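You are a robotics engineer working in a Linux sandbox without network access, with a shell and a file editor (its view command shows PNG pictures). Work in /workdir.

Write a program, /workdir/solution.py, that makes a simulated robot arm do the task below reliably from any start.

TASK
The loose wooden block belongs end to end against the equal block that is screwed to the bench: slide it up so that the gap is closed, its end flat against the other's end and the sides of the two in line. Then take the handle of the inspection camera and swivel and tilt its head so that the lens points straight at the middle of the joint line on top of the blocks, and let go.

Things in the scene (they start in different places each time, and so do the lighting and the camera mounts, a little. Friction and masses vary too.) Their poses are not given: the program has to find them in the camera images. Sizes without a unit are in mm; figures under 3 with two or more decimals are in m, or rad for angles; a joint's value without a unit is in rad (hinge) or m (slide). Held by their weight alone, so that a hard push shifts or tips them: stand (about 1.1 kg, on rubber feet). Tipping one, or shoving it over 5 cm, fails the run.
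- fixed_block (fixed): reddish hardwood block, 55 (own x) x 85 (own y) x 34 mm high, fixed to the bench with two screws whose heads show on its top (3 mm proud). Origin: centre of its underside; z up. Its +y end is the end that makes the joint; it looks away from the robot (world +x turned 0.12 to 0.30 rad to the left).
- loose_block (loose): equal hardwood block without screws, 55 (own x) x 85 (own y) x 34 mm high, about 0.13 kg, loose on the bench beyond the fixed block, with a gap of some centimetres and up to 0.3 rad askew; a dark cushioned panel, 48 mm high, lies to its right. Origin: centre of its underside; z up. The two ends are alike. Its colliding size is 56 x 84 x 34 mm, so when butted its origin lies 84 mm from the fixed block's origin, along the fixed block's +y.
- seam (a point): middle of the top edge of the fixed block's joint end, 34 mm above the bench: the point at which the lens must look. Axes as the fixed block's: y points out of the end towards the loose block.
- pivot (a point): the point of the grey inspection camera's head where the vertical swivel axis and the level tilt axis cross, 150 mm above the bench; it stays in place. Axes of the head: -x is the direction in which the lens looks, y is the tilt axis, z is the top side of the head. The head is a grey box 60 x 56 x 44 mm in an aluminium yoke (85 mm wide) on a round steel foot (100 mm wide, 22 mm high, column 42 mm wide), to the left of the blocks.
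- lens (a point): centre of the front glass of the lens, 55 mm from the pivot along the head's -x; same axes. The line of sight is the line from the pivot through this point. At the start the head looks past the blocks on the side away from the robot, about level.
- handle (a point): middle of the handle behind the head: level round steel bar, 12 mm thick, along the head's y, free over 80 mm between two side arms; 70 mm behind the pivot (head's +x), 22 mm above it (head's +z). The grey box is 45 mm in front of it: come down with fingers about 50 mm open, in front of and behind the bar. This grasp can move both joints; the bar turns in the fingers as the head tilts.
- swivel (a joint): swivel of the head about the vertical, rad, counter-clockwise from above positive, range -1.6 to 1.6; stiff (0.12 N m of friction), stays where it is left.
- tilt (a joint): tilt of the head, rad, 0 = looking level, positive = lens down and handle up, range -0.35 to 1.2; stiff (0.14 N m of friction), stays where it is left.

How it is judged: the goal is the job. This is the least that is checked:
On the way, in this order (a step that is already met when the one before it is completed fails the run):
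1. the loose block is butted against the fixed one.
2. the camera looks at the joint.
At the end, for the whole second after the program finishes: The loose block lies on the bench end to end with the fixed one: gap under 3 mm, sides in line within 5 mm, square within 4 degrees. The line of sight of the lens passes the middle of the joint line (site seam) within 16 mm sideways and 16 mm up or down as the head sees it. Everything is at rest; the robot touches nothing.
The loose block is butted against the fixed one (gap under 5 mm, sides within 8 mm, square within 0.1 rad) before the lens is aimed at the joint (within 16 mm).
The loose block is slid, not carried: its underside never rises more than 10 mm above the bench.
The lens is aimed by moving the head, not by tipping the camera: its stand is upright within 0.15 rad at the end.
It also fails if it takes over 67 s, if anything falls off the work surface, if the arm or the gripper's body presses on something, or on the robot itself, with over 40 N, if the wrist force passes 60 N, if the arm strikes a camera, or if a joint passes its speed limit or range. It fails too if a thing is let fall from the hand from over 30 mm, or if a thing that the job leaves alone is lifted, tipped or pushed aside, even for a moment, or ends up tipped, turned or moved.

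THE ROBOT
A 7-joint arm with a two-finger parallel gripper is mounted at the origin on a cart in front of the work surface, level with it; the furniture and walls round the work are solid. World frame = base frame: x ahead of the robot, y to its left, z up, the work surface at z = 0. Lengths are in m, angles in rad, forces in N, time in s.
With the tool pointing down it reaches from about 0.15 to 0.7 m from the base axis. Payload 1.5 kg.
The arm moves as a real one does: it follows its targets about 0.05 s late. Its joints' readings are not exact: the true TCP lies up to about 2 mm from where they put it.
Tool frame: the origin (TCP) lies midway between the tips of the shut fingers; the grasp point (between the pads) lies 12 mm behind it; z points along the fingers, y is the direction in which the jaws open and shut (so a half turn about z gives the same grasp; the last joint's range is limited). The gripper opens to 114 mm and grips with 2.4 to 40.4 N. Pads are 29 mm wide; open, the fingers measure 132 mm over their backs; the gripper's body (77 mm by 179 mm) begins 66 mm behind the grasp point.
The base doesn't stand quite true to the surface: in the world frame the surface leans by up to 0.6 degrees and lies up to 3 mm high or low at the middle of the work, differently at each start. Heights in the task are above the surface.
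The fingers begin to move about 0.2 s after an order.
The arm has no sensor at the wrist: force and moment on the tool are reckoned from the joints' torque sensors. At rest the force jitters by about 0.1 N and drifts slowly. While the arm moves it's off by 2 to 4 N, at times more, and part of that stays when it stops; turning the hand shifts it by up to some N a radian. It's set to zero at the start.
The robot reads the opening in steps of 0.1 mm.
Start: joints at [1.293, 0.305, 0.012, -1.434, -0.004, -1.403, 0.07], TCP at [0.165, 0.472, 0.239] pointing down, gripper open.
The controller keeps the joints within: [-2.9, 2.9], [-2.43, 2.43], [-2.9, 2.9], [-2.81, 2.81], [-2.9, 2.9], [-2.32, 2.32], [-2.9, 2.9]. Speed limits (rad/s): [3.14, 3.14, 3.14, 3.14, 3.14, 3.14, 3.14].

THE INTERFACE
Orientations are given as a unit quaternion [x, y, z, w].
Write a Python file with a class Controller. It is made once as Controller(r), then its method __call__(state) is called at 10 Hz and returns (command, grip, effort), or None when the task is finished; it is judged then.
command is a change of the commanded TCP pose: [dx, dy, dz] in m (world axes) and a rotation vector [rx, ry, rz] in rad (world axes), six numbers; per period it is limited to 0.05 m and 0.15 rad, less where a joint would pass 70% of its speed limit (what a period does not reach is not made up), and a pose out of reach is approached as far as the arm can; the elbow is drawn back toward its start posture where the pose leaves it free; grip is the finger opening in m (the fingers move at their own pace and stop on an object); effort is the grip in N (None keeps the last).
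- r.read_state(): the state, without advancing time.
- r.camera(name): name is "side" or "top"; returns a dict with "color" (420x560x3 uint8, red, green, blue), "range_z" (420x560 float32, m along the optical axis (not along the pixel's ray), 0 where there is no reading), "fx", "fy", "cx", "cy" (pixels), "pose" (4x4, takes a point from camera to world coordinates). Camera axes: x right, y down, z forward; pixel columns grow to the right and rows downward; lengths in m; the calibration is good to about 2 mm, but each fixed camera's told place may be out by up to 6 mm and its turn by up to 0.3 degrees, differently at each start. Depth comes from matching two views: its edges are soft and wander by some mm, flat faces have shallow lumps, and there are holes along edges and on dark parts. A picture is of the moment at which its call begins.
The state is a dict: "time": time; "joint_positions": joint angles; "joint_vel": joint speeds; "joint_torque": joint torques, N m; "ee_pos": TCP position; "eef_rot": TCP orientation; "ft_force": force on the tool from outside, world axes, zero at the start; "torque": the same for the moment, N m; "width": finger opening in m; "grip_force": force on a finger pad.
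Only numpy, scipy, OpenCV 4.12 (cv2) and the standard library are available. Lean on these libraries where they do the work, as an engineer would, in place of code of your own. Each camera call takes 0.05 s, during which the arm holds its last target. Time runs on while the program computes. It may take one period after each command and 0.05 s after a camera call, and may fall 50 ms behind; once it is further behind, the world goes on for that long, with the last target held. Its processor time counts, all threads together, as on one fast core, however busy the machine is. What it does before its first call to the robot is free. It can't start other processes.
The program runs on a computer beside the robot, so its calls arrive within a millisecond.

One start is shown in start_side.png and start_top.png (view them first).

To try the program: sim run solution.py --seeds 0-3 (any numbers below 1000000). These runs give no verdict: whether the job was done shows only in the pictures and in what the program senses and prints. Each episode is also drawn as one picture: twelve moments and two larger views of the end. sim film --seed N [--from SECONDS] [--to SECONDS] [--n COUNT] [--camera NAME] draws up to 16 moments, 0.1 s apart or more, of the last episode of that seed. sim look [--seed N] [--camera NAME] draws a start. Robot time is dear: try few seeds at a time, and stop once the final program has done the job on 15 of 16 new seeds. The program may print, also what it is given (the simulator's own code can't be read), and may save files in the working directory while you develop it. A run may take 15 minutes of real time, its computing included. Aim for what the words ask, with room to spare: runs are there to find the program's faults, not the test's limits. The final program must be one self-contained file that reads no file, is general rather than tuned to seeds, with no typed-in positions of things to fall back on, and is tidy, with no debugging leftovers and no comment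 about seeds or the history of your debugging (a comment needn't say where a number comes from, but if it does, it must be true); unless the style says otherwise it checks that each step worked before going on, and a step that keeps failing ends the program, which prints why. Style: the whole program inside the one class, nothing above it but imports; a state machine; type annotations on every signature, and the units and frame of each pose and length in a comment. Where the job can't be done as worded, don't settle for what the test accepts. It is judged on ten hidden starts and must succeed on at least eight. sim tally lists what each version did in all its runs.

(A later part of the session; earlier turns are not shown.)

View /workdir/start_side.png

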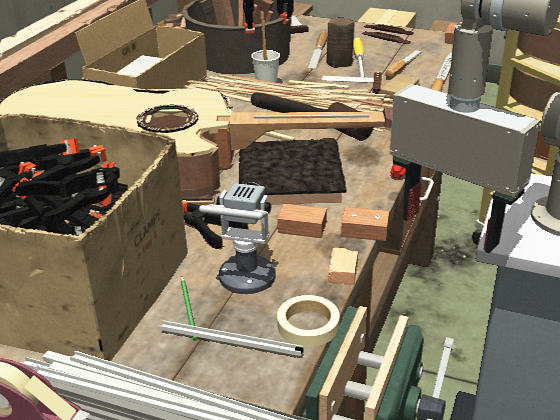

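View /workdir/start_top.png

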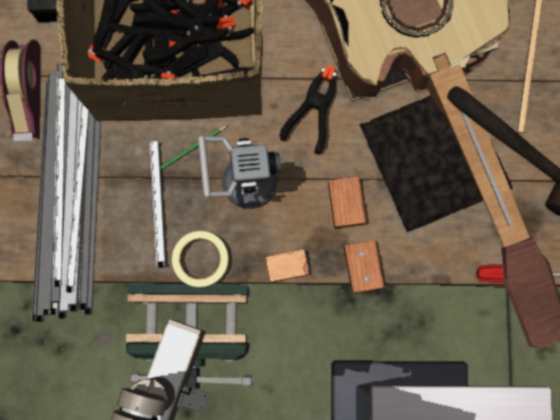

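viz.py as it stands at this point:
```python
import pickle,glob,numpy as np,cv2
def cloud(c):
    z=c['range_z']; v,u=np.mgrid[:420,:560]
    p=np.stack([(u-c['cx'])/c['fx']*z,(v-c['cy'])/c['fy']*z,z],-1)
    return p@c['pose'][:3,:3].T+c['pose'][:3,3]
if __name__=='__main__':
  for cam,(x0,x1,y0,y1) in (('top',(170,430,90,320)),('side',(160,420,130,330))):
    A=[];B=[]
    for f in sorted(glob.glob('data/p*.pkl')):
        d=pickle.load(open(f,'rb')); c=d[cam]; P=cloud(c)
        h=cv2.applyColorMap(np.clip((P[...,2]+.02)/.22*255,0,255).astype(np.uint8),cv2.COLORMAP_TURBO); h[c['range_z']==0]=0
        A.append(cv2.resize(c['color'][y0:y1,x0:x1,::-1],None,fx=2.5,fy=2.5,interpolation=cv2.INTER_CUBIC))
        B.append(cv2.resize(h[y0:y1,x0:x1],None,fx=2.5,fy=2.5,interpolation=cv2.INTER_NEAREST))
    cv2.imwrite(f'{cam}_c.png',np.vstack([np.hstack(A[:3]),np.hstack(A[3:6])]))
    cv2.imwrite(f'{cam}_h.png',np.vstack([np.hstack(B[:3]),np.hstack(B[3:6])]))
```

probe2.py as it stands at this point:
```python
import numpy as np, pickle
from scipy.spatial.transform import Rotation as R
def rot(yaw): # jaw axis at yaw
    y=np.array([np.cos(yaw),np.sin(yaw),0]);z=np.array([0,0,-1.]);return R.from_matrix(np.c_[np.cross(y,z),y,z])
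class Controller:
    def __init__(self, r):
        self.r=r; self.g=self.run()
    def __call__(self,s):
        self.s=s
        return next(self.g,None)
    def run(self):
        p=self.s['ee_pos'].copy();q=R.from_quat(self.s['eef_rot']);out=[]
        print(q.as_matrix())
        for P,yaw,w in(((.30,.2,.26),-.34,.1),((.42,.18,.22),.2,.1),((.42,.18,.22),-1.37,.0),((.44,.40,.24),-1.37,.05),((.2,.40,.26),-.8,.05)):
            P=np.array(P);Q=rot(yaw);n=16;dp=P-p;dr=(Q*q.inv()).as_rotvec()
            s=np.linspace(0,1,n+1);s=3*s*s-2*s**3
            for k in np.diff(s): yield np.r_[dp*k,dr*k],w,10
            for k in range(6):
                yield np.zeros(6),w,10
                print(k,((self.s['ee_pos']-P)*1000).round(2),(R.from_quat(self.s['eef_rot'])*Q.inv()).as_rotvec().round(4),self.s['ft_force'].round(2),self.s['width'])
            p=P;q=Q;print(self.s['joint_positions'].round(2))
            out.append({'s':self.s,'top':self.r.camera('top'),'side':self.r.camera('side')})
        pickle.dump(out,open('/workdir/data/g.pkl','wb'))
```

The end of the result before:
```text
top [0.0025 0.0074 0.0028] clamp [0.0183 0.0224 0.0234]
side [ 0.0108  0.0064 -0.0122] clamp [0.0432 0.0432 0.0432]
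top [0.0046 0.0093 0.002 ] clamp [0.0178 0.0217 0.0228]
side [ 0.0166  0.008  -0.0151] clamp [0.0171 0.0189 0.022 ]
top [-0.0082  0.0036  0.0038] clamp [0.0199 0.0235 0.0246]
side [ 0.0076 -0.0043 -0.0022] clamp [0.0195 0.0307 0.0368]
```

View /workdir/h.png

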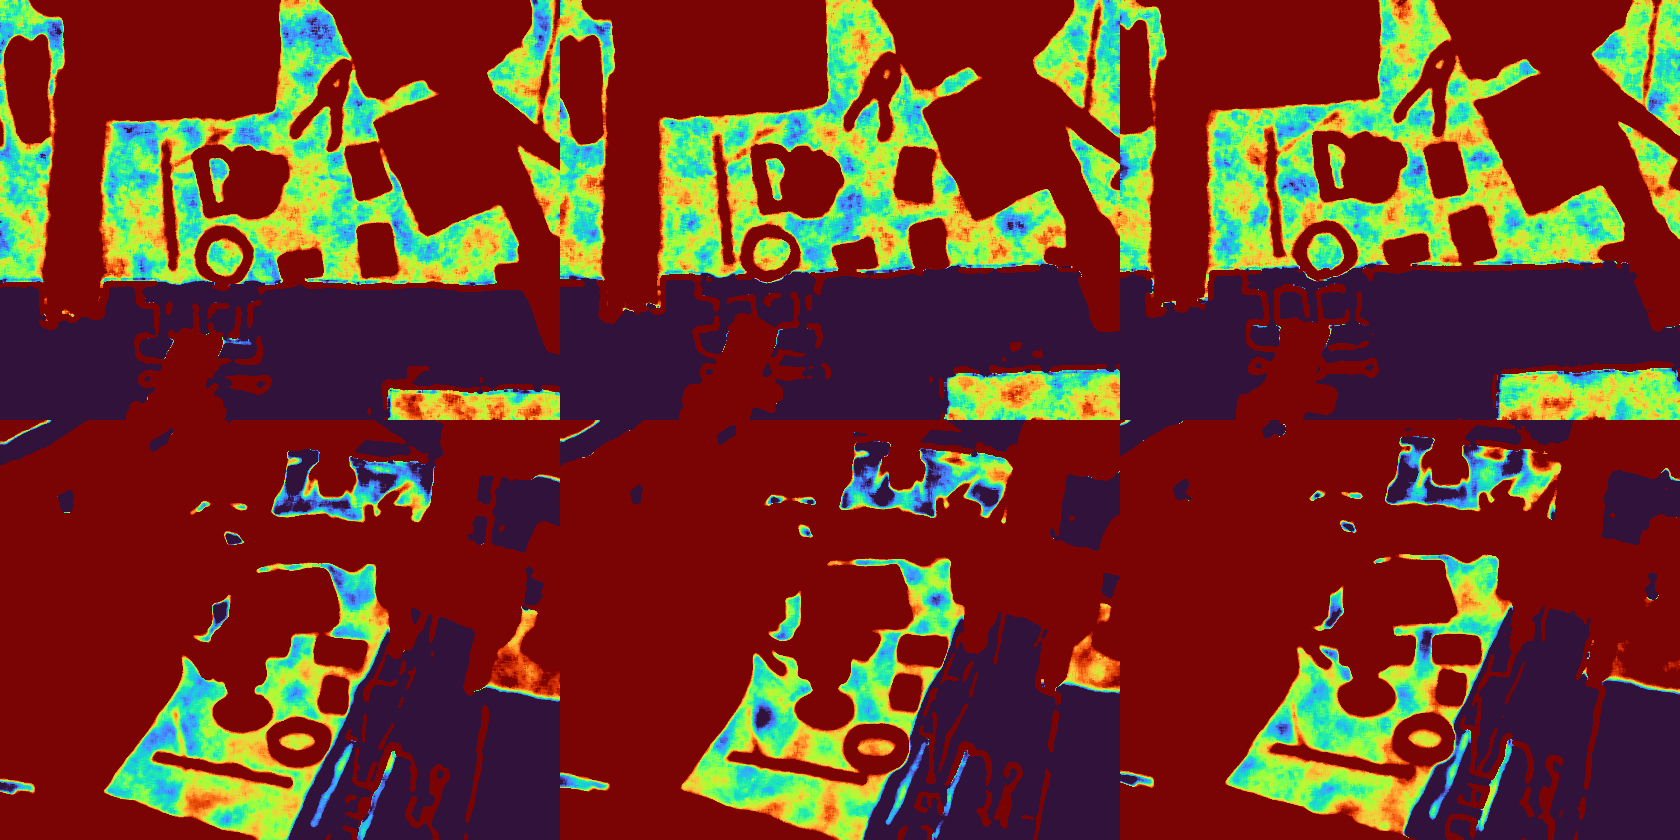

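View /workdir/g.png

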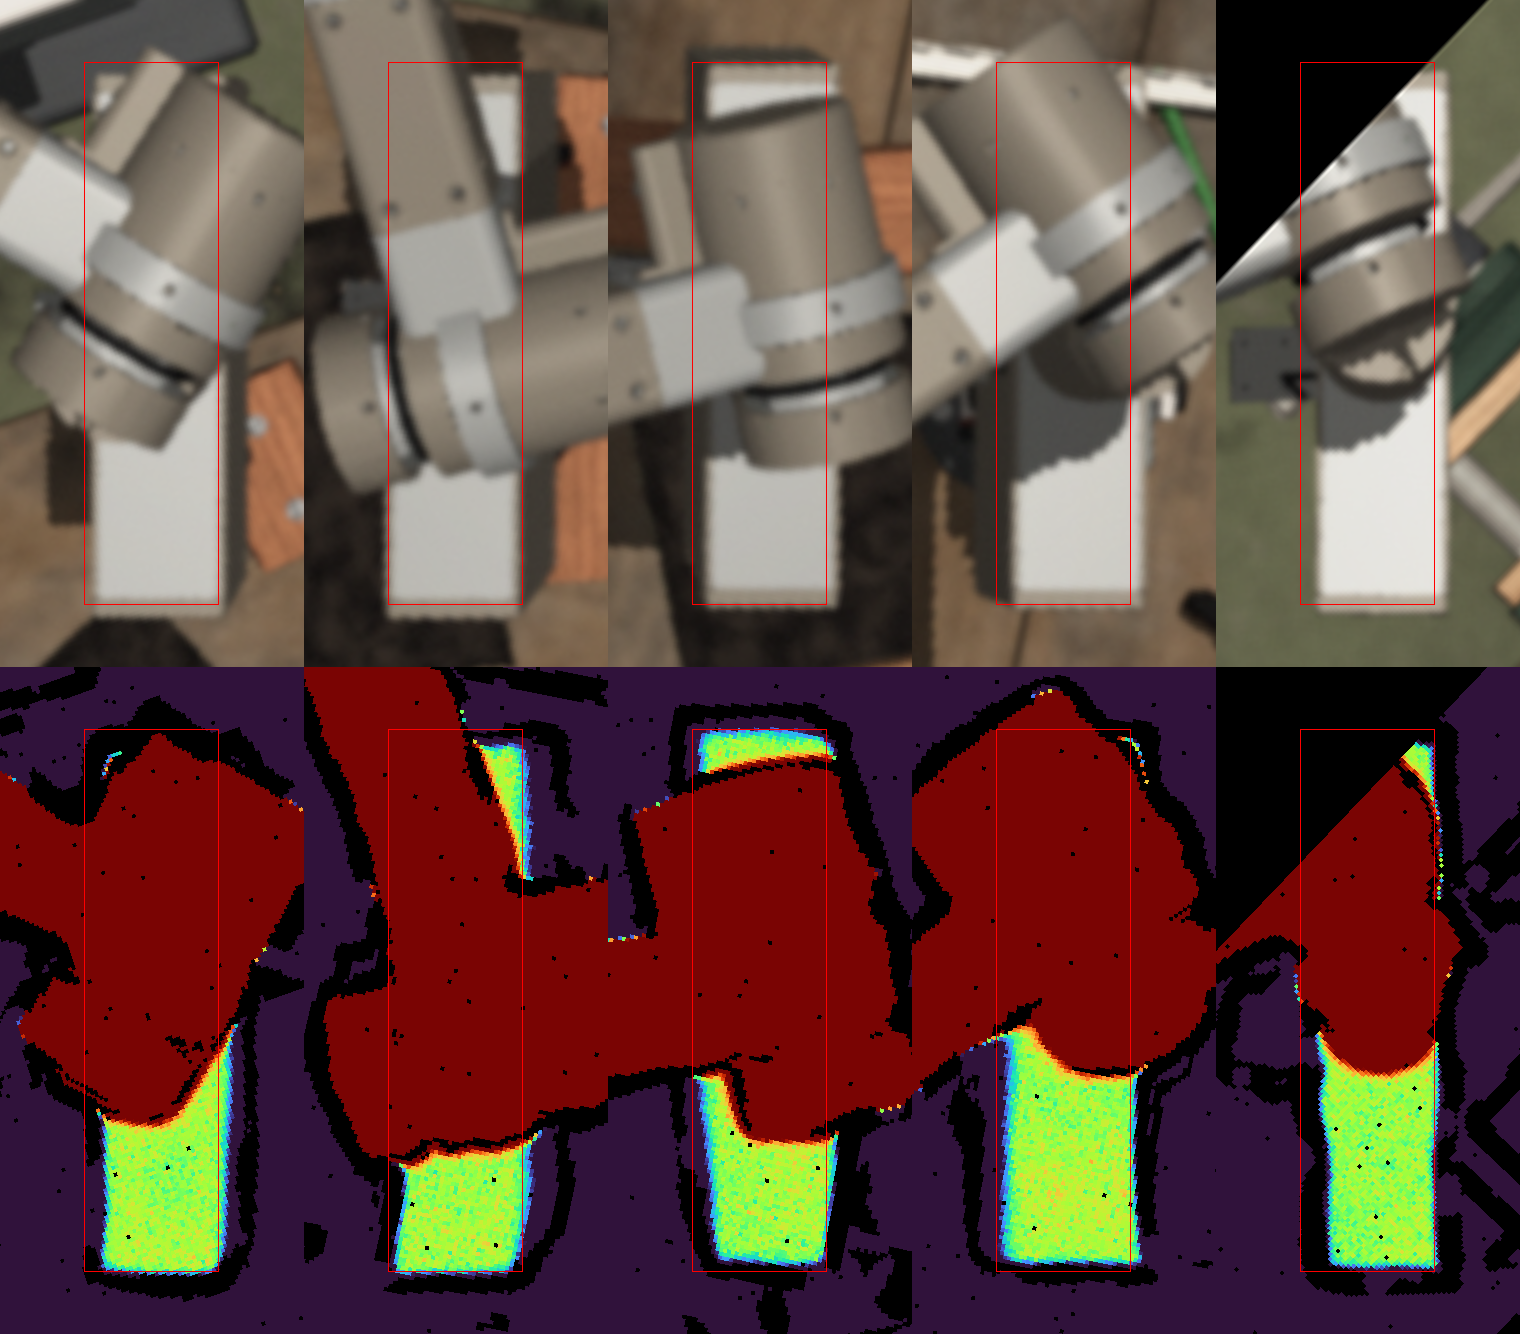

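```bash
cd /workdir; cat > hm.py <<'E'
import pickle,numpy as np,cv2,glob
from viz import cloud
from scipy import ndimage as ni, optimize as op
from scipy.spatial.transform import Rotation as R
def proj(c,P):
    q=(P-c['pose'][:3,3])@c['pose'][:3,:3];return q[...,:2]/q[...,2:]*c['fx']+[c['cx'],c['cy']]
def level(c):
    P=cloud(c);ok=c['range_z']>0
    r=np.hypot(P[...,0],P[...,1]);m=ok&(abs(P[...,2])<.02)&(r>.35)&(r<.8)
    Q=P[m];M=np.c_[Q[:,:2],np.ones(len(Q))];w=np.ones(len(Q),bool)
    for t in(.01,.006,.005,.005):
        k=np.linalg.lstsq(M[w],Q[w,2],rcond=None)[0];w=abs(M@k-Q[:,2])<t
    T=np.eye(4);T[:3,:3]=R.from_rotvec([k[1],-k[0],0]).as_matrix();T[2,3]=k[2]
    c['pose']=np.linalg.inv(T)@c['pose']
def seg(a,b,n):return np.linspace(a,b,n)/1000
def model(g):
    s0,s1,sp,cy,cz,ay,ax,az=g
    head=[(seg((s0,y*sp,22),(s1,y*sp,22),10),-1) for y in(-1.5,-.5,.5,1.5)]+[(seg((70,-44,22),(70,44,22),30),1)]
    for y in(-1,1): head+=[(seg((64,y*ay,22+(az-22)*6/(70-ax)),(ax,y*ay,az),8),1)]
    yoke=[(seg((-9,y*cy,cz),(9,y*cy,cz),8),1) for y in(-1,1)]
    return head,yoke
def pts(x,g):
    h,y=model(g);Z=R.from_euler('z',x[2]);H=Z*R.from_euler('y',-x[3])
    P=np.vstack([H.apply(p) for p,_ in h]+[Z.apply(p) for p,_ in y])+[x[0],x[1],.15]
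    return P,np.concatenate([np.full(len(p),w) for p,w in h+y])
g=np.array([-20,12,9,39,12,45,40,16.])
A=[]
for f,(px,py) in zip(sorted(glob.glob('data/p*.pkl')),((.496,.387),(.487,.383),(.499,.375),(.511,.366),(.514,.384),(.473,.393))):
    d=pickle.load(open(f,'rb'))
    for k in('top','side'):
        c=d[k];level(c);c['rgb']=c['color']/2+d[k+'2']['color']/2;b=c['rgb'][...,2]
        c['dog']=ni.gaussian_filter(b,.7)-ni.gaussian_filter(b,3)
    def sc(c,P,w,sh=0):
        u=proj(c,P)+sh;return (ni.map_coordinates(c['dog'],u.T[::-1],order=1)*w).mean()
    best=max(((sc(d['top'],*pts((px+a,py+b,s,0),g)),(px+a,py+b,s,0)) for a in np.arange(-.008,.009,.002) for b in np.arange(-.004,.015,.002) for s in np.arange(1.55,1.95,.04)))[1]
    P0={t:pts((*best[:3],t),g) for t in np.arange(-.3,.3,.04)}
    t,a,b=max((sc(d['side'],*P0[t],np.array([a,b])),(t,a,b)) for t in P0 for a in range(-9,10) for b in range(-9,10))[1]
    x0=np.array([*best[:3],t,a,b]);S=np.array([.001,.001,.02,.02,.6,.6])
    r=op.minimize(lambda z:-sc(d['top'],*pts(x0+z*S,g))-sc(d['side'],*pts(x0+z*S,g),(x0+z*S)[4:]),np.zeros(6),method='Powell');x=x0+r.x*S
    print(x.round(4),r.fun)
    H=R.from_euler('z',x[2])*R.from_euler('y',-x[3]);yy,xx=np.mgrid[-60:60:.2,-65:85:.25]/1000
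    u=proj(d['top'],H.apply(np.stack([xx,yy,0*xx+.022],-1).reshape(-1,3))+[x[0],x[1],.15]).reshape(600,600,2).astype('f4')
    a=cv2.remap(d['top']['rgb'][...,::-1].astype('u1'),u,None,cv2.INTER_CUBIC)
    for v in range(-60,85,10): cv2.line(a,((v+65)*4,290),((v+65)*4,310-10*(v!=0)),(0,255,255))
    for v in range(-50,60,10): cv2.line(a,(255,(v+60)*5),(265,(v+60)*5),(0,255,255))
    u=proj(d['side'],pts(x,g)[0])+x[4:];o=u.mean(0).astype(int)-[42,42]
    b=cv2.resize(d['side']['rgb'][o[1]:o[1]+75,o[0]:o[0]+75,::-1].astype('u1'),None,fx=8,fy=8,interpolation=cv2.INTER_CUBIC)
    for p in (u-o+.5)*8: cv2.circle(b,tuple(p.astype(int)),2,(0,0,255),-1)
    A.append(cv2.resize(np.vstack([a,b]),None,fx=.8,fy=.8))
cv2.imwrite('h.png',np.hstack(A[:4]))
E
python3 hm.py
```

View /workdir/h.png

```text
[ 0.5007  0.4004  1.7881 -0.0345  1.6279  1.8722] -66.33186437998864
[ 0.4874  0.3949  1.6941  0.0952 -4.2492  1.7109] -54.51860542081835
[ 0.4923  0.3849  1.7536  0.1799 -1.2725 -3.0066] -50.405746284463774
[ 0.5055  0.3743  1.7727  0.1077 -2.5485  2.4209] -59.41047936029614
[ 0.5087  0.3923  1.7671  0.1636 -4.129  -2.5614] -61.42821364627862
[ 0.4717  0.4024  1.7191  0.205  -1.463  -0.0723] -66.19308732729517
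```

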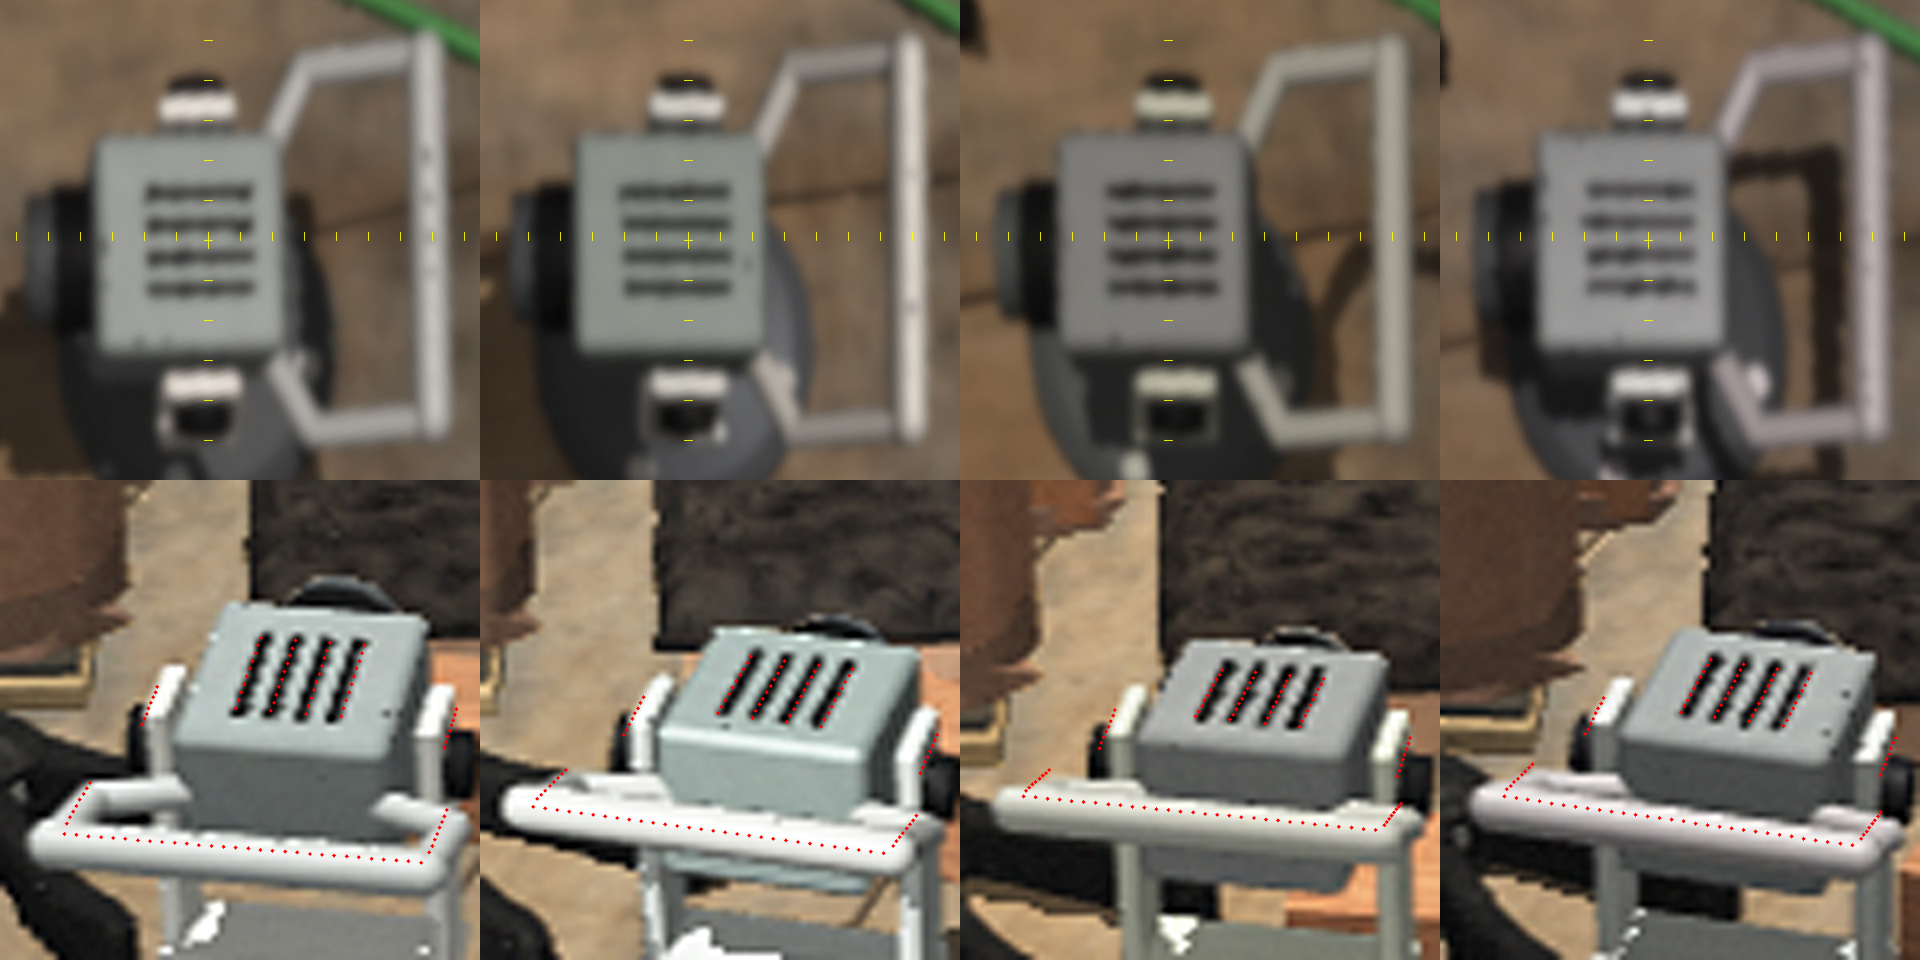

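```bash
cd /workdir; cat > solution.py <<'E'
from collections.abc import Callable, Generator
from typing import Any, NamedTuple

import cv2
import numpy as np
from scipy import ndimage, optimize
from scipy.spatial.transform import Rotation


class Controller:
    """Butts the loose block against the fixed one, then aims the inspection camera at the joint.

    States: survey -> calibrate -> line_up -> check_line -> push -> check_joint -> aim -> check_aim.
    Each state is a generator that yields robot commands and returns the name of the next state.

    Lengths are in m, angles in rad, forces in N and times in s unless a comment says otherwise.
    Frames:
      world  the robot's base frame.
      bench  the world as the top camera sees it, levelled so that the bench top is z = 0.
      tool   origin at the TCP, z along the fingers, y along the jaws' travel.
      block  origin at the centre of the underside, x along the length away from the robot, z up.
      head   origin at the pivot, -x along the line of sight, y along the tilt axis.
    A block pose is (x, y, yaw) and a head pose is (x, y, swivel, tilt), both in the bench frame;
    yaw and swivel are the headings of the block's and the head's x axis.
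    """

    Command = tuple[np.ndarray, float, float]
    Motion = Generator[Command, None, None]
    State = Generator[Command, None, str]

    class Failure(Exception):
        """A step cannot be completed."""

    class View(NamedTuple):
        """One camera's picture."""

        rgb: np.ndarray  # rows x columns x 3, 0..255
        points: np.ndarray  # rows x columns x 3, m, bench frame; NaN without a reading
        projection: np.ndarray  # 3 x 4, bench frame (m) to homogeneous pixels

    PERIOD = 0.1  # s
    TIME_LIMIT = 67.0  # s
    MAX_TRIES = 3

    # Things.
    BLOCK_SIZE = (0.085, 0.055, 0.034)  # m, block frame, as seen
    BLOCK_PITCH = 0.084  # m, solid length, and so the distance between butted blocks' origins
    PIVOT_HEIGHT = 0.150  # m above the bench
    HANDLE = np.array([0.070, 0.0, 0.022])  # m, head frame
    BAR_THICKNESS = 0.012  # m

    # Robot.
    FINGER_THICKNESS = 0.009  # m, tool y
    FINGER_WIDTH = 0.029  # m, tool x
    BODY_SIZE = (0.044, 0.179)  # m, tool x and y, of the upper face of the gripper's body
    BODY_TOP = -0.1815  # m, tool z of that face
    PARK = np.array([0.22, 0.26, 0.25])  # m, bench frame: TCP with the arm out of the cameras' way
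    PARK_YAW = -0.5  # rad, bench frame, heading of the tool's y
    TOOL_DOWN = Rotation.from_matrix([[0, 1, 0], [1, 0, 0], [0, 0, -1]])  # tool y along +x
    TOOL_ON_HEAD = Rotation.from_euler("z", np.pi) * TOOL_DOWN  # head frame, tool y to the lens

    # Working distances and forces.
    HOVER = 0.075  # m above the bench: fingertips clear of the blocks and the panel
    FINGER_GAP = 0.017  # m left between the lined-up blocks for the near finger
    GRIP_FORCE = 10.0  # N
    CONTACT_FORCE = 9.0  # N against the push that tells that the blocks have met

    # Limits that the checks accept.
    LINE_LIMITS = (0.002, 0.035)  # m sideways and rad askew, before the push
    JOINT_LIMITS = (0.002, 0.004, 0.05)  # m of gap, m sideways and rad askew, after the push
    AIM_LIMIT = 0.006  # m by which the line of sight may pass the seam, either way

    def __init__(self, r: Any) -> None:
        self.robot = r
        self.state: dict[str, Any] = r.read_state()
        self.target_pos = np.array(self.state["ee_pos"])  # m, world frame, where the TCP is sent
        self.target_rot = Rotation.from_quat(self.state["eef_rot"])  # world frame
        self.opening = float(self.state["width"])  # m
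        self.camera_poses: dict[str, np.ndarray] = {}  # 4 x 4, m, camera to bench frame
        self.level = Rotation.identity()  # with self.origin: bench = level * world + origin
        self.origin = np.zeros(3)  # m, bench frame
        self.top: Controller.View | None = None  # latest clear view of the blocks
        self.fixed = np.zeros(3)  # block pose
        self.loose = np.zeros(3)  # block pose
        self.head = np.zeros(4)  # head pose
        self.tries: dict[str, int] = {}
        self.machine = self._run()

    def __call__(self, state: dict[str, Any]) -> Command | None:
        self.state = state
        return next(self.machine, None)

    # ------------------------------------------------------------------ state machine

    def _run(self) -> Motion:
        """Steps through the states until the job is done or a step fails for good."""
        states: dict[str, Callable[[], Controller.State]] = {
            "survey": self._survey,
            "calibrate": self._calibrate,
            "line_up": self._line_up,
            "check_line": self._check_line,
            "push": self._push,
            "check_joint": self._check_joint,
            "aim": self._aim,
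            "check_aim": self._check_aim,
        }
        name = "survey"
        try:
            while name != "done":
                self.tries[name] = self.tries.get(name, 0) + 1
                name = yield from states[name]()
            self._report("done")
        except self.Failure as failure:
            self._report(f"giving up in state {name}: {failure}")

    def _retry(self, name: str, reason: str, time_needed: float) -> str:
        """Names a state to repeat, if tries and time_needed (s, to finish the job) allow it."""
        if self.tries[name] >= self.MAX_TRIES:
            raise self.Failure(f"{reason}, after {self.tries[name]} tries")
        if self.state["time"] + time_needed > self.TIME_LIMIT:
            raise self.Failure(f"{reason}, and no time is left for another try")
        self._report(f"{reason}; repeating {name}")
        return name

    def _report(self, text: str) -> None:
        print(f"[{self.state['time']:5.1f} s] {text}")

    def _survey(self) -> State:
        """Finds the bench, both blocks and the head."""
        yield self._hold()
        self.top = self._look("top")
        blocks, head = self._find_blocks(self.top), self._find_head(self.top)
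        if blocks is None:
            return self._retry("survey", "the two blocks were not found", 45.0)
        if head is None:
            return self._retry("survey", "the inspection camera was not found", 45.0)
        (self.fixed, self.loose), self.head = blocks, head
        return "calibrate"

    def _calibrate(self) -> State:
        """Shows the hand to the top camera at two headings and corrects the camera's told place."""
        spot = np.append(self._seam()[:2], 0.14)  # m, bench frame; the body is above the head
        self.opening = self.BLOCK_PITCH + 0.012
        axes, errors = [], []  # unit directions and the error along each (m), bench frame
        for yaw in (self.fixed[2] - 1.4, self.fixed[2]):
            yield from self._move(spot, self._upright(yaw))
            yield from self._settle()
            error = self._hand_error()
            if error is None:
                return self._retry("calibrate", "the gripper was not seen", 40.0)
            axes.extend(self._tcp()[1].apply([[1, 0, 0], [0, 0, 1]]))
            errors.extend(error)
        shift = np.linalg.lstsq(np.array(axes), np.array(errors), rcond=None)[0]  # m, bench frame
        if np.linalg.norm(shift) > 0.02 or abs(errors[1] - errors[3]) > 0.005:
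            return self._retry("calibrate", "the gripper was seen in an unlikely place", 40.0)
        self.origin += shift
        return "line_up"

    def _line_up(self) -> State:
        """Takes the loose block by its ends and slides it into line, a finger's gap short.

        Held this way the fingers stay off the panel and the gripper's body off the lens.
        """
        slack = 0.006 if self.tries["line_up"] == 1 else 0.004  # m between each pad and the block
        self.opening = self.BLOCK_PITCH + 2 * slack
        height = self._tip_height(self.loose)  # m above the bench
        upright = self._upright(self.loose[2])
        yield from self._move(self._on_block(self.loose, 0, 0, self.HOVER), upright)
        yield from self._move(self._on_block(self.loose, 0, 0, 0.044), upright, speed=0.08)
        yield from self._settle()
        free = yield from self._descend(self._on_block(self.loose, 0, 0, height), upright)
        if free and (yield from self._grasp(self.BLOCK_PITCH)):
            goal = self._on_block(self.fixed, self.BLOCK_PITCH + self.FINGER_GAP, 0, height)
            yield from self._move(goal, self._upright(self.fixed[2]), speed=0.04, turn_rate=0.3)
            yield from self._settle()
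            self.loose = np.append(goal[:2], self.fixed[2])
        yield from self._set_opening(self.BLOCK_PITCH + 0.007)
        yield from self._rise()
        return "check_line"

    def _check_line(self) -> State:
        """Checks that the blocks are in line while there is still room to take hold again."""
        yield from self._park()
        self._relocate_loose(near_end_free=True)
        gap, sideways, askew = self._joint_error()
        if abs(sideways) > self.LINE_LIMITS[0] or abs(askew) > self.LINE_LIMITS[1] or gap > 0.025:
            return self._retry("line_up", "the blocks are not in line", 35.0)
        return "push"

    def _push(self) -> State:
        """Pushes on the far end with the flat back of the shut fingers until the blocks meet."""
        self.opening = 0.0
        height = self._tip_height(self.loose)  # m above the bench
        behind = self.BLOCK_PITCH / 2 + self.FINGER_THICKNESS  # m, block x of the TCP when pushing
        # Leaning towards the robot keeps the gripper's body off the things beyond the block.
        lean = Rotation.from_euler("ZY", [self.fixed[2], -0.1]) * self.TOOL_DOWN
        yield from self._move(self._on_block(self.loose, behind + 0.006, 0, 0.11), lean)
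        yield from self._move(self._on_block(self.loose, behind + 0.006, 0, 0.044), lean, speed=0.1)
        yield from self._settle()
        start = self._on_block(self.loose, behind + 0.006, 0, height)  # m, bench frame
        if (yield from self._descend(start, lean)):
            axis = np.array([np.cos(self.fixed[2]), np.sin(self.fixed[2]), 0.0])
            butted = self._on_block(self.fixed, self.BLOCK_PITCH, 0, 0)  # m, bench frame
            travel = (start - butted) @ axis - behind  # m until the blocks should meet
            yield from self._move(start - (travel - 0.006) * axis, lean, speed=0.025)
            yield from self._feel(start - (travel + 0.008) * axis, lean, 0.008, self.CONTACT_FORCE)
            yield from self._move(self._tcp()[0] + 0.006 * axis, lean, speed=0.03)
            self.loose = np.append(butted[:2], self.fixed[2])
        yield from self._rise()
        return "check_joint"

    def _check_joint(self) -> State:
        """Checks that the joint is closed, and measures the head for aiming."""
        yield from self._park()
        self._relocate_loose(near_end_free=False)
        gap, sideways, askew = self._joint_error()
        if abs(sideways) > self.JOINT_LIMITS[1]:
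            raise self.Failure("the block went out of line, and its ends can no longer be gripped")
        if gap > self.JOINT_LIMITS[0] or abs(askew) > self.JOINT_LIMITS[2]:
            return self._retry("push", "the joint is not closed", 26.0)
        self._relocate_head()
        return "aim"

    def _aim(self) -> State:
        """Takes the handle and turns hand and head about the pivot as one rigid body."""
        self.opening = 0.044
        start, goal = self.head, self._aimed_head()
        above, rotation = self._on_handle(start, 0.045)
        yield from self._move(np.append(above[:2], max(above[2], self.PARK[2])), rotation)
        yield from self._move(self._on_handle(start, 0.014)[0], rotation, speed=0.08)
        yield from self._settle()
        depth = -0.015  # m, head z of the fingertips from the bar's axis
        free = yield from self._descend(*self._on_handle(start, depth))
        if free and (yield from self._grasp(self.BAR_THICKNESS)):
            for share in self._ramp(np.linalg.norm(goal - start) / 0.25):
                yield self._send(*self._on_handle(start + share * (goal - start), depth))
            yield from self._settle()
            self.head = goal
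        yield from self._set_opening(0.036)
        yield from self._move(*self._on_handle(self.head, 0.045), speed=0.08)
        return "check_aim"

    def _check_aim(self) -> State:
        """Checks the line of sight, with the hand off the camera."""
        position, rotation = self._sent()
        yield from self._move(np.append(position[:2], max(position[2], self.PARK[2])), rotation)
        yield from self._park()
        self._relocate_head()
        miss = self._head_rotation(self.head).inv().apply(self._seam() - self._pivot(self.head))[1:]
        self._report(f"line of sight: {miss[0] * 1e3:.1f} mm aside, {miss[1] * 1e3:.1f} mm below")
        if np.abs(miss).max() > self.AIM_LIMIT:
            return self._retry("aim", "the lens does not point at the joint", 15.0)
        return "done"

    # ------------------------------------------------------------------ geometry

    def _on_block(self, block: np.ndarray, x: float, y: float, z: float) -> np.ndarray:
        """The point (x, y, z) of the block frame (m) in the bench frame (m)."""
        return Rotation.from_euler("z", block[2]).apply([x, y, z]) + [block[0], block[1], 0.0]

    def _seam(self) -> np.ndarray:
        """Middle of the joint line (m, bench frame)."""
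        return self._on_block(self.fixed, self.BLOCK_PITCH / 2, 0, self.BLOCK_SIZE[2])

    def _joint_error(self) -> tuple[float, float, float]:
        """Reports and returns the gap (m), side offset (m) and skew (rad), fixed block's frame."""
        offset = np.append(self.loose[:2] - self.fixed[:2], 0.0)  # m, bench frame
        along, sideways, _ = Rotation.from_euler("z", -self.fixed[2]).apply(offset)
        gap, askew = along - self.BLOCK_PITCH, self.loose[2] - self.fixed[2]
        self._report(f"blocks: gap {gap * 1e3:.1f} mm, {sideways * 1e3:.1f} mm aside, "
                     f"{np.degrees(askew):.1f} deg askew")
        return gap, sideways, askew

    def _upright(self, yaw: float) -> Rotation:
        """Tool pointing down with its y at the heading yaw (rad, bench frame)."""
        return Rotation.from_euler("z", yaw) * self.TOOL_DOWN

    def _pivot(self, head: np.ndarray) -> np.ndarray:
        """Origin of the head frame (m, bench frame)."""
        return np.array([head[0], head[1], self.PIVOT_HEIGHT])

    def _head_rotation(self, head: np.ndarray) -> Rotation:
        """Axes of the head frame in the bench frame."""
        return Rotation.from_euler("ZY", [head[2], -head[3]])

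    def _aimed_head(self) -> np.ndarray:
        """The head pose that looks at the seam."""
        x, y, z = self._pivot(self.head) - self._seam()  # m, bench frame
        return np.array([*self.head[:2], np.arctan2(y, x), np.arctan2(z, np.hypot(x, y))])

    def _on_handle(self, head: np.ndarray, rise: float) -> tuple[np.ndarray, Rotation]:
        """TCP pose (m, bench frame) astride the handle, rise (m, head z) above the bar's axis."""
        rotation = self._head_rotation(head)
        position = self._pivot(head) + rotation.apply(self.HANDLE + [0.0, 0.0, rise])
        return position, rotation * self.TOOL_ON_HEAD

    # ------------------------------------------------------------------ motion

    def _tcp(self) -> tuple[np.ndarray, Rotation]:
        """Measured TCP pose (m, bench frame)."""
        return (self.level.apply(self.state["ee_pos"]) + self.origin,
                self.level * Rotation.from_quat(self.state["eef_rot"]))

    def _sent(self) -> tuple[np.ndarray, Rotation]:
        """Commanded TCP pose (m, bench frame)."""
        return self.level.apply(self.target_pos) + self.origin, self.level * self.target_rot

    def _hold(self) -> Command:
        return np.zeros(6), self.opening, self.GRIP_FORCE

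    def _send(self, position: np.ndarray, rotation: Rotation) -> Command:
        """The command that steps to a nearby TCP pose (m, bench frame)."""
        position = self.level.inv().apply(position - self.origin)  # m, world frame
        rotation = self.level.inv() * rotation
        step = np.append(position - self.target_pos, (rotation * self.target_rot.inv()).as_rotvec())
        self.target_pos, self.target_rot = position, rotation
        return step, self.opening, self.GRIP_FORCE

    def _ramp(self, duration: float) -> np.ndarray:
        """Share of a smooth move that is done after each period of its duration (s)."""
        t = np.linspace(0.0, 1.0, max(3, int(np.ceil(duration / self.PERIOD))) + 1)[1:]
        return t * t * (3 - 2 * t)

    def _move(self, position: np.ndarray, rotation: Rotation, speed: float = 0.22,
              turn_rate: float = 0.85) -> Motion:
        """Straight move to a TCP pose (m, bench frame) at a mean speed (m/s) and rate (rad/s)."""
        start, start_rotation = self._sent()
        shift, turn = position - start, (rotation * start_rotation.inv()).as_rotvec()
        duration = max(np.linalg.norm(shift) / speed, np.linalg.norm(turn) / turn_rate)  # s
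        for share in self._ramp(duration):
            yield self._send(start + share * shift,
                             Rotation.from_rotvec(share * turn) * start_rotation)

    def _settle(self) -> Motion:
        """Lets the arm arrive, then trims away what is left between it and its target."""
        for _ in range(2):
            yield self._hold()
        for _ in range(8):
            shift = self.target_pos - self.state["ee_pos"]  # m, world frame
            turn = (self.target_rot * Rotation.from_quat(self.state["eef_rot"]).inv()).as_rotvec()
            if np.linalg.norm(shift) < 0.0008 and np.linalg.norm(turn) < 0.006:
                return
            yield 0.35 * np.append(shift, turn), self.opening, self.GRIP_FORCE
        if np.linalg.norm(self.target_pos - self.state["ee_pos"]) > 0.01:
            raise self.Failure("the arm does not reach its target")

    def _feel(self, position: np.ndarray, rotation: Rotation, speed: float,
              limit: float) -> Generator[Command, None, bool]:
        """Creeps (m/s) to a TCP pose (m, bench frame); true if a force of limit (N) stops it."""
        start = self._sent()[0]
        distance = np.linalg.norm(position - start)  # m
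        direction = self.level.inv().apply(position - start) / distance  # world frame
        unloaded = np.array(self.state["ft_force"])  # N, world frame
        for point in np.linspace(start, position, int(distance / speed / self.PERIOD) + 2)[1:]:
            yield self._send(point, rotation)
            if (unloaded - self.state["ft_force"]) @ direction > limit:
                return True
        return False

    def _descend(self, position: np.ndarray, rotation: Rotation) -> Generator[Command, None, bool]:
        """Lowers the fingers to a TCP pose (m, bench frame); false if they land on something."""
        if (yield from self._feel(position, rotation, 0.035, 12.0)):
            self._report("the fingers met something on the way down")
            return False
        yield from self._settle()
        return True

    def _set_opening(self, opening: float) -> Motion:
        """Orders a finger opening (m) and waits until the fingers have stopped."""
        self.opening = opening
        for period in range(20):
            before = self.state["width"]  # m
            yield self._hold()
            if period >= 3 and abs(self.state["width"] - before) < 0.0003:
                return

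    def _grasp(self, thickness: float) -> Generator[Command, None, bool]:
        """Shuts the fingers; true if they hold something of that thickness (m)."""
        yield from self._set_opening(max(0.0, thickness - 0.012))
        if abs(self.state["width"] - thickness) > 0.004:
            self._report(f"bad grasp: the fingers stopped at {self.state['width'] * 1e3:.1f} mm")
            return False
        return True

    def _rise(self) -> Motion:
        """Lifts the fingers straight up, clear of the blocks."""
        position, rotation = self._sent()
        yield from self._move(np.append(position[:2], self.HOVER), rotation, speed=0.1)

    def _park(self) -> Motion:
        """Takes the arm out of the cameras' view of the work."""
        yield from self._move(self.PARK, self._upright(self.PARK_YAW))
        yield self._hold()

    # ------------------------------------------------------------------ pictures

    def _look(self, name: str, count: int = 3) -> View:
        """Mean of count pictures from one camera; the first call finds the bench in them."""
        shots = [self.robot.camera(name) for _ in range(count)]
        shot = shots[0]
        depths = np.array([s["range_z"] for s in shots])  # m, camera z
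        readings = (depths > 0).sum(axis=0)
        depth = np.where(readings > 0, depths.sum(axis=0) / np.maximum(readings, 1), np.nan)
        lens = np.array([[shot["fx"], 0, shot["cx"]], [0, shot["fy"], shot["cy"]], [0, 0, 1]])
        rows, columns = np.indices(depth.shape)
        local = np.dstack([columns * depth, rows * depth, depth]) @ np.linalg.inv(lens).T  # m
        if name not in self.camera_poses:
            told = np.array(shot["pose"])
            levelling = self._find_bench(local @ told[:3, :3].T + told[:3, 3])
            self.camera_poses[name] = levelling @ told
            if name == "top":
                self.level, self.origin = Rotation.from_matrix(levelling[:3, :3]), levelling[:3, 3]
        pose = self.camera_poses[name]
        return self.View(np.mean([s["color"] for s in shots], axis=0, dtype=np.float32),
                         local @ pose[:3, :3].T + pose[:3, 3], lens @ np.linalg.inv(pose)[:3])

    def _project(self, view: View, points: np.ndarray) -> np.ndarray:
        """Pixels (column, row) of points (m, bench frame)."""
        pixels = points @ view.projection[:, :3].T + view.projection[:, 3]
        return pixels[..., :2] / pixels[..., 2:]

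    def _sample(self, image: np.ndarray, pixels: np.ndarray) -> np.ndarray:
        """Values of a one-channel image at pixels (column, row), interpolated."""
        return ndimage.map_coordinates(image, [pixels[..., 1], pixels[..., 0]], order=1)

    def _blobs(self, view: View, mask: np.ndarray) -> list[np.ndarray]:
        """Points (m, bench frame) of each sizeable patch of the mask within the arm's reach."""
        mask = mask & (np.hypot(view.points[..., 0], view.points[..., 1]) < 0.72)
        labels, _ = ndimage.label(ndimage.binary_opening(ndimage.binary_fill_holes(mask),
                                                         iterations=2))
        sizeable = np.flatnonzero(np.bincount(labels.ravel())[1:] > 300) + 1
        return [view.points[(labels == label) & mask] for label in sizeable]

    def _find_bench(self, points: np.ndarray) -> np.ndarray:
        """The 4 x 4 transform that brings the bench among points (m, world frame) to z = 0."""
        reach = np.hypot(points[..., 0], points[..., 1])  # m
        near = points[(np.abs(points[..., 2]) < 0.025) & (reach > 0.35) & (reach < 0.8)][::3]
        if len(near) < 1000:
            raise self.Failure("the bench is not in view")
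        basis = np.column_stack([near[:, :2], np.ones(len(near))])
        plane = np.array([0.0, 0.0, np.median(near[:, 2])])  # slopes along x and y, height (m)
        for band in (0.010, 0.006, 0.004, 0.004):  # m
            inside = np.abs(basis @ plane - near[:, 2]) < band
            plane = np.linalg.lstsq(basis[inside], near[inside, 2], rcond=None)[0]
        levelling = np.eye(4)
        levelling[:3, :3] = Rotation.from_rotvec([-plane[1], plane[0], 0.0]).as_matrix()
        levelling[2, 3] = -plane[2]
        return levelling

    def _hand_error(self) -> tuple[float, float] | None:
        """Where the gripper's body is seen less where it is expected (m, tool x and z)."""
        position, rotation = self._tcp()
        view = self._look("top", count=1)
        x, y, z = rotation.inv().apply(view.points.reshape(-1, 3) - position).T  # m, tool frame
        # The wrist hides all of the body's upper face but its +y end.
        face = (np.abs(x) < 0.045) & (y > 0.03) & (y < 0.11) & (np.abs(z - self.BODY_TOP) < 0.02)
        if face.sum() < 200:
            return None
        end = np.percentile(y[face], 98)  # m, tool y
        face &= (y > end - 0.030) & (y < end - 0.008)
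        middle, top = np.median(x[face]), np.median(z[face])  # m, tool x and z
        # Depth edges wander, so the face's two long edges are placed in the colour picture.
        offsets = middle + np.arange(-0.006, 0.006, 0.0002)  # m, tool x
        grid_x, grid_y = np.meshgrid(offsets, np.linspace(end - 0.030, end - 0.008, 15))
        score = np.ones(len(offsets))
        for side in (-0.5, 0.5):
            edge = np.dstack([grid_x + side * self.BODY_SIZE[0], grid_y, np.full_like(grid_x, top)])
            left, right = (self._project(view, (edge + [dx, 0, 0]) @ rotation.as_matrix().T
                                         + position) for dx in (-0.001, 0.001))
            steps = [self._sample(c, left) - self._sample(c, right) for c in cv2.split(view.rgb)]
            score *= np.linalg.norm(steps, axis=0).mean(axis=0)
        return offsets[np.argmax(score)], top - self.BODY_TOP

    # ------------------------------------------------------------------ seeing the blocks

    def _block_candidates(self, view: View) -> list[np.ndarray]:
        """Poses of all free-standing things with a block's colour, height and outline."""
        red, green, _ = cv2.split(view.rgb)
        height = view.points[..., 2]  # m
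        poses = []
        for points in self._blobs(view, (height > 0.02) & (height < 0.043) & (red > 1.25 * green)):
            centre, (length, width), degrees = cv2.minAreaRect(points[:, :2].astype(np.float32))
            if length < width:
                length, width, degrees = width, length, degrees + 90
            size = np.array([length, width, np.median(points[:, 2])])  # m
            if np.all(np.abs(size - self.BLOCK_SIZE) < [0.013, 0.013, 0.005]):
                yaw = np.radians((degrees + 90) % 180 - 90)
                poses.append(self._fit_block(view, np.array([*centre, yaw]), near_end_free=True))
        return [pose for pose in poses if pose is not None]

    def _find_blocks(self, view: View) -> tuple[np.ndarray, np.ndarray] | None:
        """Poses of the fixed block and of the loose one, which lies beyond it."""
        poses = sorted(self._block_candidates(view), key=lambda pose: pose[0])
        return (poses[0], poses[1]) if len(poses) == 2 else None

    def _relocate_loose(self, near_end_free: bool) -> None:
        """Measures the loose block afresh: as a free-standing thing, else where it is expected."""
        self.top = self._look("top")
        apart = [pose for pose in self._block_candidates(self.top)
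                 if np.linalg.norm(pose[:2] - self.fixed[:2]) > self.BLOCK_PITCH + 0.006]
        pose = apart[0] if len(apart) == 1 else self._fit_block(self.top, self.loose, near_end_free)
        if pose is None:
            raise self.Failure("the loose block is not where it should be")
        self.loose = pose

    def _fit_block(self, view: View, pose: np.ndarray, near_end_free: bool) -> np.ndarray | None:
        """Refines a block pose on the colour edges of its top; None if they do not fit."""
        length, width, height = self.BLOCK_SIZE
        spread = np.linspace(-0.42, 0.42, 20)
        edges = [(spread * length, np.full(20, s * width / 2), 0, s) for s in (-1, 1)]
        edges += [(np.full(20, s * length / 2), spread * width, s, 0)
                  for s in ((-1, 1) if near_end_free else (1,))]
        outline = np.vstack([np.column_stack([x, y, np.full(20, height)]) for x, y, _, _ in edges])
        normals = np.repeat([[nx, ny, 0.0] for _, _, nx, ny in edges], 20, axis=0)  # block frame
        jacobian = np.column_stack([normals[:, :2], np.cross(outline, normals)[:, 2]])
        redness = view.rgb[..., 0] - view.rgb[..., 1]
        for reach in (0.007, 0.004, 0.003):  # m searched on either side of each edge
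            offsets = np.arange(-reach - 0.002, reach + 0.002, 0.0002)  # m, outwards
            local = outline[:, None] + offsets[:, None] * normals[:, None]  # m, block frame
            points = local @ Rotation.from_euler("z", pose[2]).as_matrix().T + [*pose[:2], 0.0]
            profiles = self._sample(redness, self._project(view, points))
            slopes = ndimage.gaussian_filter1d(profiles, 5, order=1)[:, 10:-10]
            found = offsets[10:-10][np.argmin(slopes, axis=1)]  # m, outwards
            fit = optimize.least_squares(lambda d: (jacobian @ d - found) * 1e3, np.zeros(3),
                                         loss="soft_l1", f_scale=0.5)  # residuals in mm
            pose = np.append(self._on_block(pose, *fit.x[:2], 0)[:2], pose[2] + fit.x[2])
        sharp = np.median(slopes.min(axis=1).reshape(-1, 20), axis=1) < -0.4
        return pose if sharp.all() and np.median(np.abs(fit.fun)) < 1.2 else None

    def _tip_height(self, block: np.ndarray) -> float:
        """Height (m above the bench) at which fingertips pass over what lies behind the block."""
        points = self.top.points.reshape(-1, 3) - [*block[:2], 0.0]
        x, y, z = Rotation.from_euler("z", -block[2]).apply(points).T  # m, block frame
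        behind = x - self.BLOCK_SIZE[0] / 2  # m
        under = (behind > 0.008) & (behind < 0.030) & (np.abs(y) < self.FINGER_WIDTH / 2 + 0.005)
        clutter = np.percentile(z[under], 98) if under.any() else 0.0  # m
        return float(np.clip(clutter + 0.006, 0.018, 0.027))

    # ------------------------------------------------------------------ seeing the head

    def _head_marks(self, head: np.ndarray) -> tuple[np.ndarray, np.ndarray]:
        """Points (m, bench frame) on the head's bright (+1) and dark (-1) lines, with the signs."""
        def line(a: tuple[float, ...], b: tuple[float, ...], count: int) -> np.ndarray:
            """Points in m between two ends given in mm."""
            return np.linspace(a, b, count) / 1e3

        # Head frame: four vent slots, the bar and its two arms. The yoke's cheeks do not tilt.
        slots = np.vstack([line((-18, y, 22), (14, y, 22), 10) for y in (-12, -4, 4, 12)])
        handle = np.vstack([line((70, -46, 22), (70, 46, 22), 30)]
                           + [line((62, y, 19), (36, y, 9), 8) for y in (-46, 46)])
        cheeks = np.vstack([line((-11, y, 16), (11, y, 16), 12) for y in (-35, 35)])
        rotation = self._head_rotation(head)
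        lit = [0.0, 0.0, 0.002]  # m, bench frame: round bars are brightest above their axes
        points = np.vstack([rotation.apply(slots), rotation.apply(handle) + lit,
                            Rotation.from_euler("z", head[2]).apply(cheeks)])
        signs = np.repeat([-1.0, 1.0], [len(slots), len(handle) + len(cheeks)])
        return points + self._pivot(head), signs

    def _line_image(self, view: View) -> np.ndarray:
        """Thin bright lines positive, thin dark ones negative; in blue, where wood is dim."""
        blue = view.rgb[..., 2]
        return cv2.GaussianBlur(blue, (0, 0), 0.7) - cv2.GaussianBlur(blue, (0, 0), 3.0)

    def _search_head(self, view: View, lines: np.ndarray, heads: list[np.ndarray],
                     reach: int) -> tuple[float, np.ndarray, np.ndarray]:
        """Best match of the head poses, slid by up to reach pixels: score, pose, slide (pixels)."""
        slides = np.mgrid[-reach:reach + 1, -reach:reach + 1].reshape(2, -1).T
        matches = []
        for head in heads:
            points, signs = self._head_marks(head)
            scores = self._sample(lines, self._project(view, points) + slides[:, None]) @ signs
            matches.append((scores.max() / len(signs), head, slides[np.argmax(scores)]))
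        return max(matches, key=lambda match: match[0])

    def _search_head_from_above(self, view: View, lines: np.ndarray,
                                heads: list[np.ndarray]) -> tuple[float, np.ndarray]:
        """Best match of the head poses, moved over the bench by up to 12 pixels: score and pose."""
        score, head, slide = self._search_head(view, lines, heads, 12)
        column, row = self._project(view, self._pivot(head)) + slide
        plane = view.projection @ [[1, 0, 0], [0, 1, 0], [0, 0, self.PIVOT_HEIGHT], [0, 0, 1]]
        x, y, scale = np.linalg.solve(plane, [column, row, 1.0])
        return score, np.array([x / scale, y / scale, head[2], head[3]])

    def _find_head(self, view: View) -> np.ndarray | None:
        """Rough head pose, from the patches at the head's height that have about its size."""
        lines = self._line_image(view)
        height = view.points[..., 2]  # m
        matches = []
        for points in self._blobs(view, np.abs(height - self.PIVOT_HEIGHT - 0.02) < 0.025):
            centre, size, _ = cv2.minAreaRect(points[:, :2].astype(np.float32))
            if min(size) > 0.055 and max(size) < 0.16:
                centre = np.median(points[:, :2], axis=0)  # m, bench frame
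                # The handle points away from the blocks, which are on the right.
                heads = [np.array([*centre, swivel, 0.05]) for swivel in np.arange(1.0, 2.4, 0.06)]
                matches.append(self._search_head_from_above(view, lines, heads))
        score, head = max(matches, key=lambda match: match[0], default=(0.0, None))
        return head if score > 10 else None

    def _relocate_head(self) -> None:
        """Fits the head pose to both cameras, starting from the last one known.

        The side camera adds the tilt; its told place is off, so its picture is free to slide.
        """
        top, side = self._look("top"), self._look("side")
        top_lines, side_lines = self._line_image(top), self._line_image(side)
        heads = [self.head + [0, 0, turn, 0] for turn in np.arange(-0.2, 0.21, 0.04)]
        _, head = self._search_head_from_above(top, top_lines, heads)
        heads = [head + [0, 0, 0, tilt] for tilt in np.arange(-0.32, 0.33, 0.04)]
        _, head, slide = self._search_head(side, side_lines, heads, 13)
        start = np.append(head, slide)
        scale = np.array([0.001, 0.001, 0.02, 0.02, 0.6, 0.6])  # m, rad and pixels of like effect

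        def mismatch(step: np.ndarray) -> float:
            guess = start + step * scale
            points, signs = self._head_marks(guess[:4])
            seen = (self._sample(top_lines, self._project(top, points))
                    + self._sample(side_lines, self._project(side, points) + guess[4:]))
            return -float(np.mean(seen * signs))

        fit = optimize.minimize(mismatch, np.zeros(6), method="BFGS",
                                options={"eps": 0.02, "gtol": 0.05, "maxiter": 40})
        if -fit.fun < 20:
            raise self.Failure("the inspection camera is not where it should be")
        self.head = (start + fit.x * scale)[:4]
E
cat > off.py <<'E'
import pickle,glob,numpy as np,time
from solution import Controller
class Fake:
    def __init__(s,d): s.d=d;s.k=0
    def read_state(s): return s.d['s']
    def camera(s,n): s.k+=1;return s.d[n+('2' if s.k%2 else '')]
for f in sorted(glob.glob('data/p*.pkl')):
    c=Controller(Fake(pickle.load(open(f,'rb'))));t=time.process_time()
    g=c._survey();next(g)
    try: next(g)
    except StopIteration as e: print(e.value,end=' ')
    t1=time.process_time();h=c.head.copy();c._relocate_head()
    print(c.fixed.round(4),c.loose.round(4),h.round(3),c.head.round(4),c._aimed_head()[2:].round(2),round(c._tip_height(c.loose),4),round(t1-t,2),round(time.process_time()-t1,2));c._joint_error()
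c=Controller(Fake(pickle.load(open(sorted(glob.glob('data/p*.pkl'))[0],'rb'))));c._look('top')
for d in pickle.load(open('data/g.pkl','rb')):
    c.robot.camera=lambda n:d[n];c.state=d['s'];print(c._hand_error(),c._tcp()[1].apply([1,0,0]).round(2))
E
OMP_NUM_THREADS=1 python3 off.py
```

```text
calibrate [0.3939 0.1793 0.1212] [0.5345 0.1938 0.2571] [0.5   0.401 1.78  0.05 ] [ 0.5006  0.3992  1.7709 -0.0713] [1.28 0.48] 0.018 0.5 0.91
[  0.0 s] blocks: gap 57.3 mm, -2.6 mm aside, 7.8 deg askew
calibrate [0.3738 0.1817 0.1337] [ 0.507   0.2016 -0.1322] [0.488 0.393 1.66  0.05 ] [0.4872 0.3939 1.6827 0.0593] [1.24 0.49] 0.018 0.38 1.21
[  0.0 s] blocks: gap 50.7 mm, 2.0 mm aside, -15.2 deg askew
calibrate [0.3797 0.2069 0.2916] [0.4955 0.2495 0.2344] [0.494 0.382 1.72  0.05 ] [0.4927 0.3835 1.7545 0.1402] [1.15 0.57] 0.0252 0.39 0.68
[  0.0 s] blocks: gap 39.2 mm, 7.6 mm aside, -3.3 deg askew
calibrate [0.3593 0.1725 0.2243] [0.4775 0.2118 0.0232] [0.505 0.372 1.78  0.05 ] [0.5056 0.373  1.7668 0.0689] [1.07 0.49] 0.018 0.39 0.75
[  0.0 s] blocks: gap 39.9 mm, 12.1 mm aside, -11.5 deg askew
calibrate [0.4024 0.1874 0.1287] [ 0.523   0.2048 -0.0671] [0.509 0.389 1.72  0.05 ] [0.5087 0.3908 1.7642 0.1317] [1.26 0.51] 0.018 0.32 0.97
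[  0.0 s] blocks: gap 37.8 mm, 1.8 mm aside, -11.2 deg askew
calibrate [0.3997 0.1945 0.1674] [ 0.5181  0.2277 -0.1043] [0.473 0.398 1.72  0.05 ] [0.4717 0.4006 1.7126 0.1726] [1.42 0.52] 0.018 0.38 0.83
[  0.0 s] blocks: gap 38.3 mm, 13.0 mm aside, -15.6 deg askew
(np.float64(0.0022484283935907843), np.float64(-0.005735996505395469)) [ 0.34  0.94 -0.  ]
(np.float64(-0.0013094115964466528), np.float64(-0.0055898378904055135)) [-0.2   0.98 -0.  ]
(np.float64(0.004232452656507125), np.float64(-0.005560410692707463)) [0.98 0.19 0.  ]
(np.float64(0.004506895641871319), np.float64(-0.006650184143672855)) [ 0.98  0.2  -0.  ]
(np.float64(0.004806565489070571), np.float64(-0.005105932665073254)) [ 0.72  0.69 -0.  ]
```

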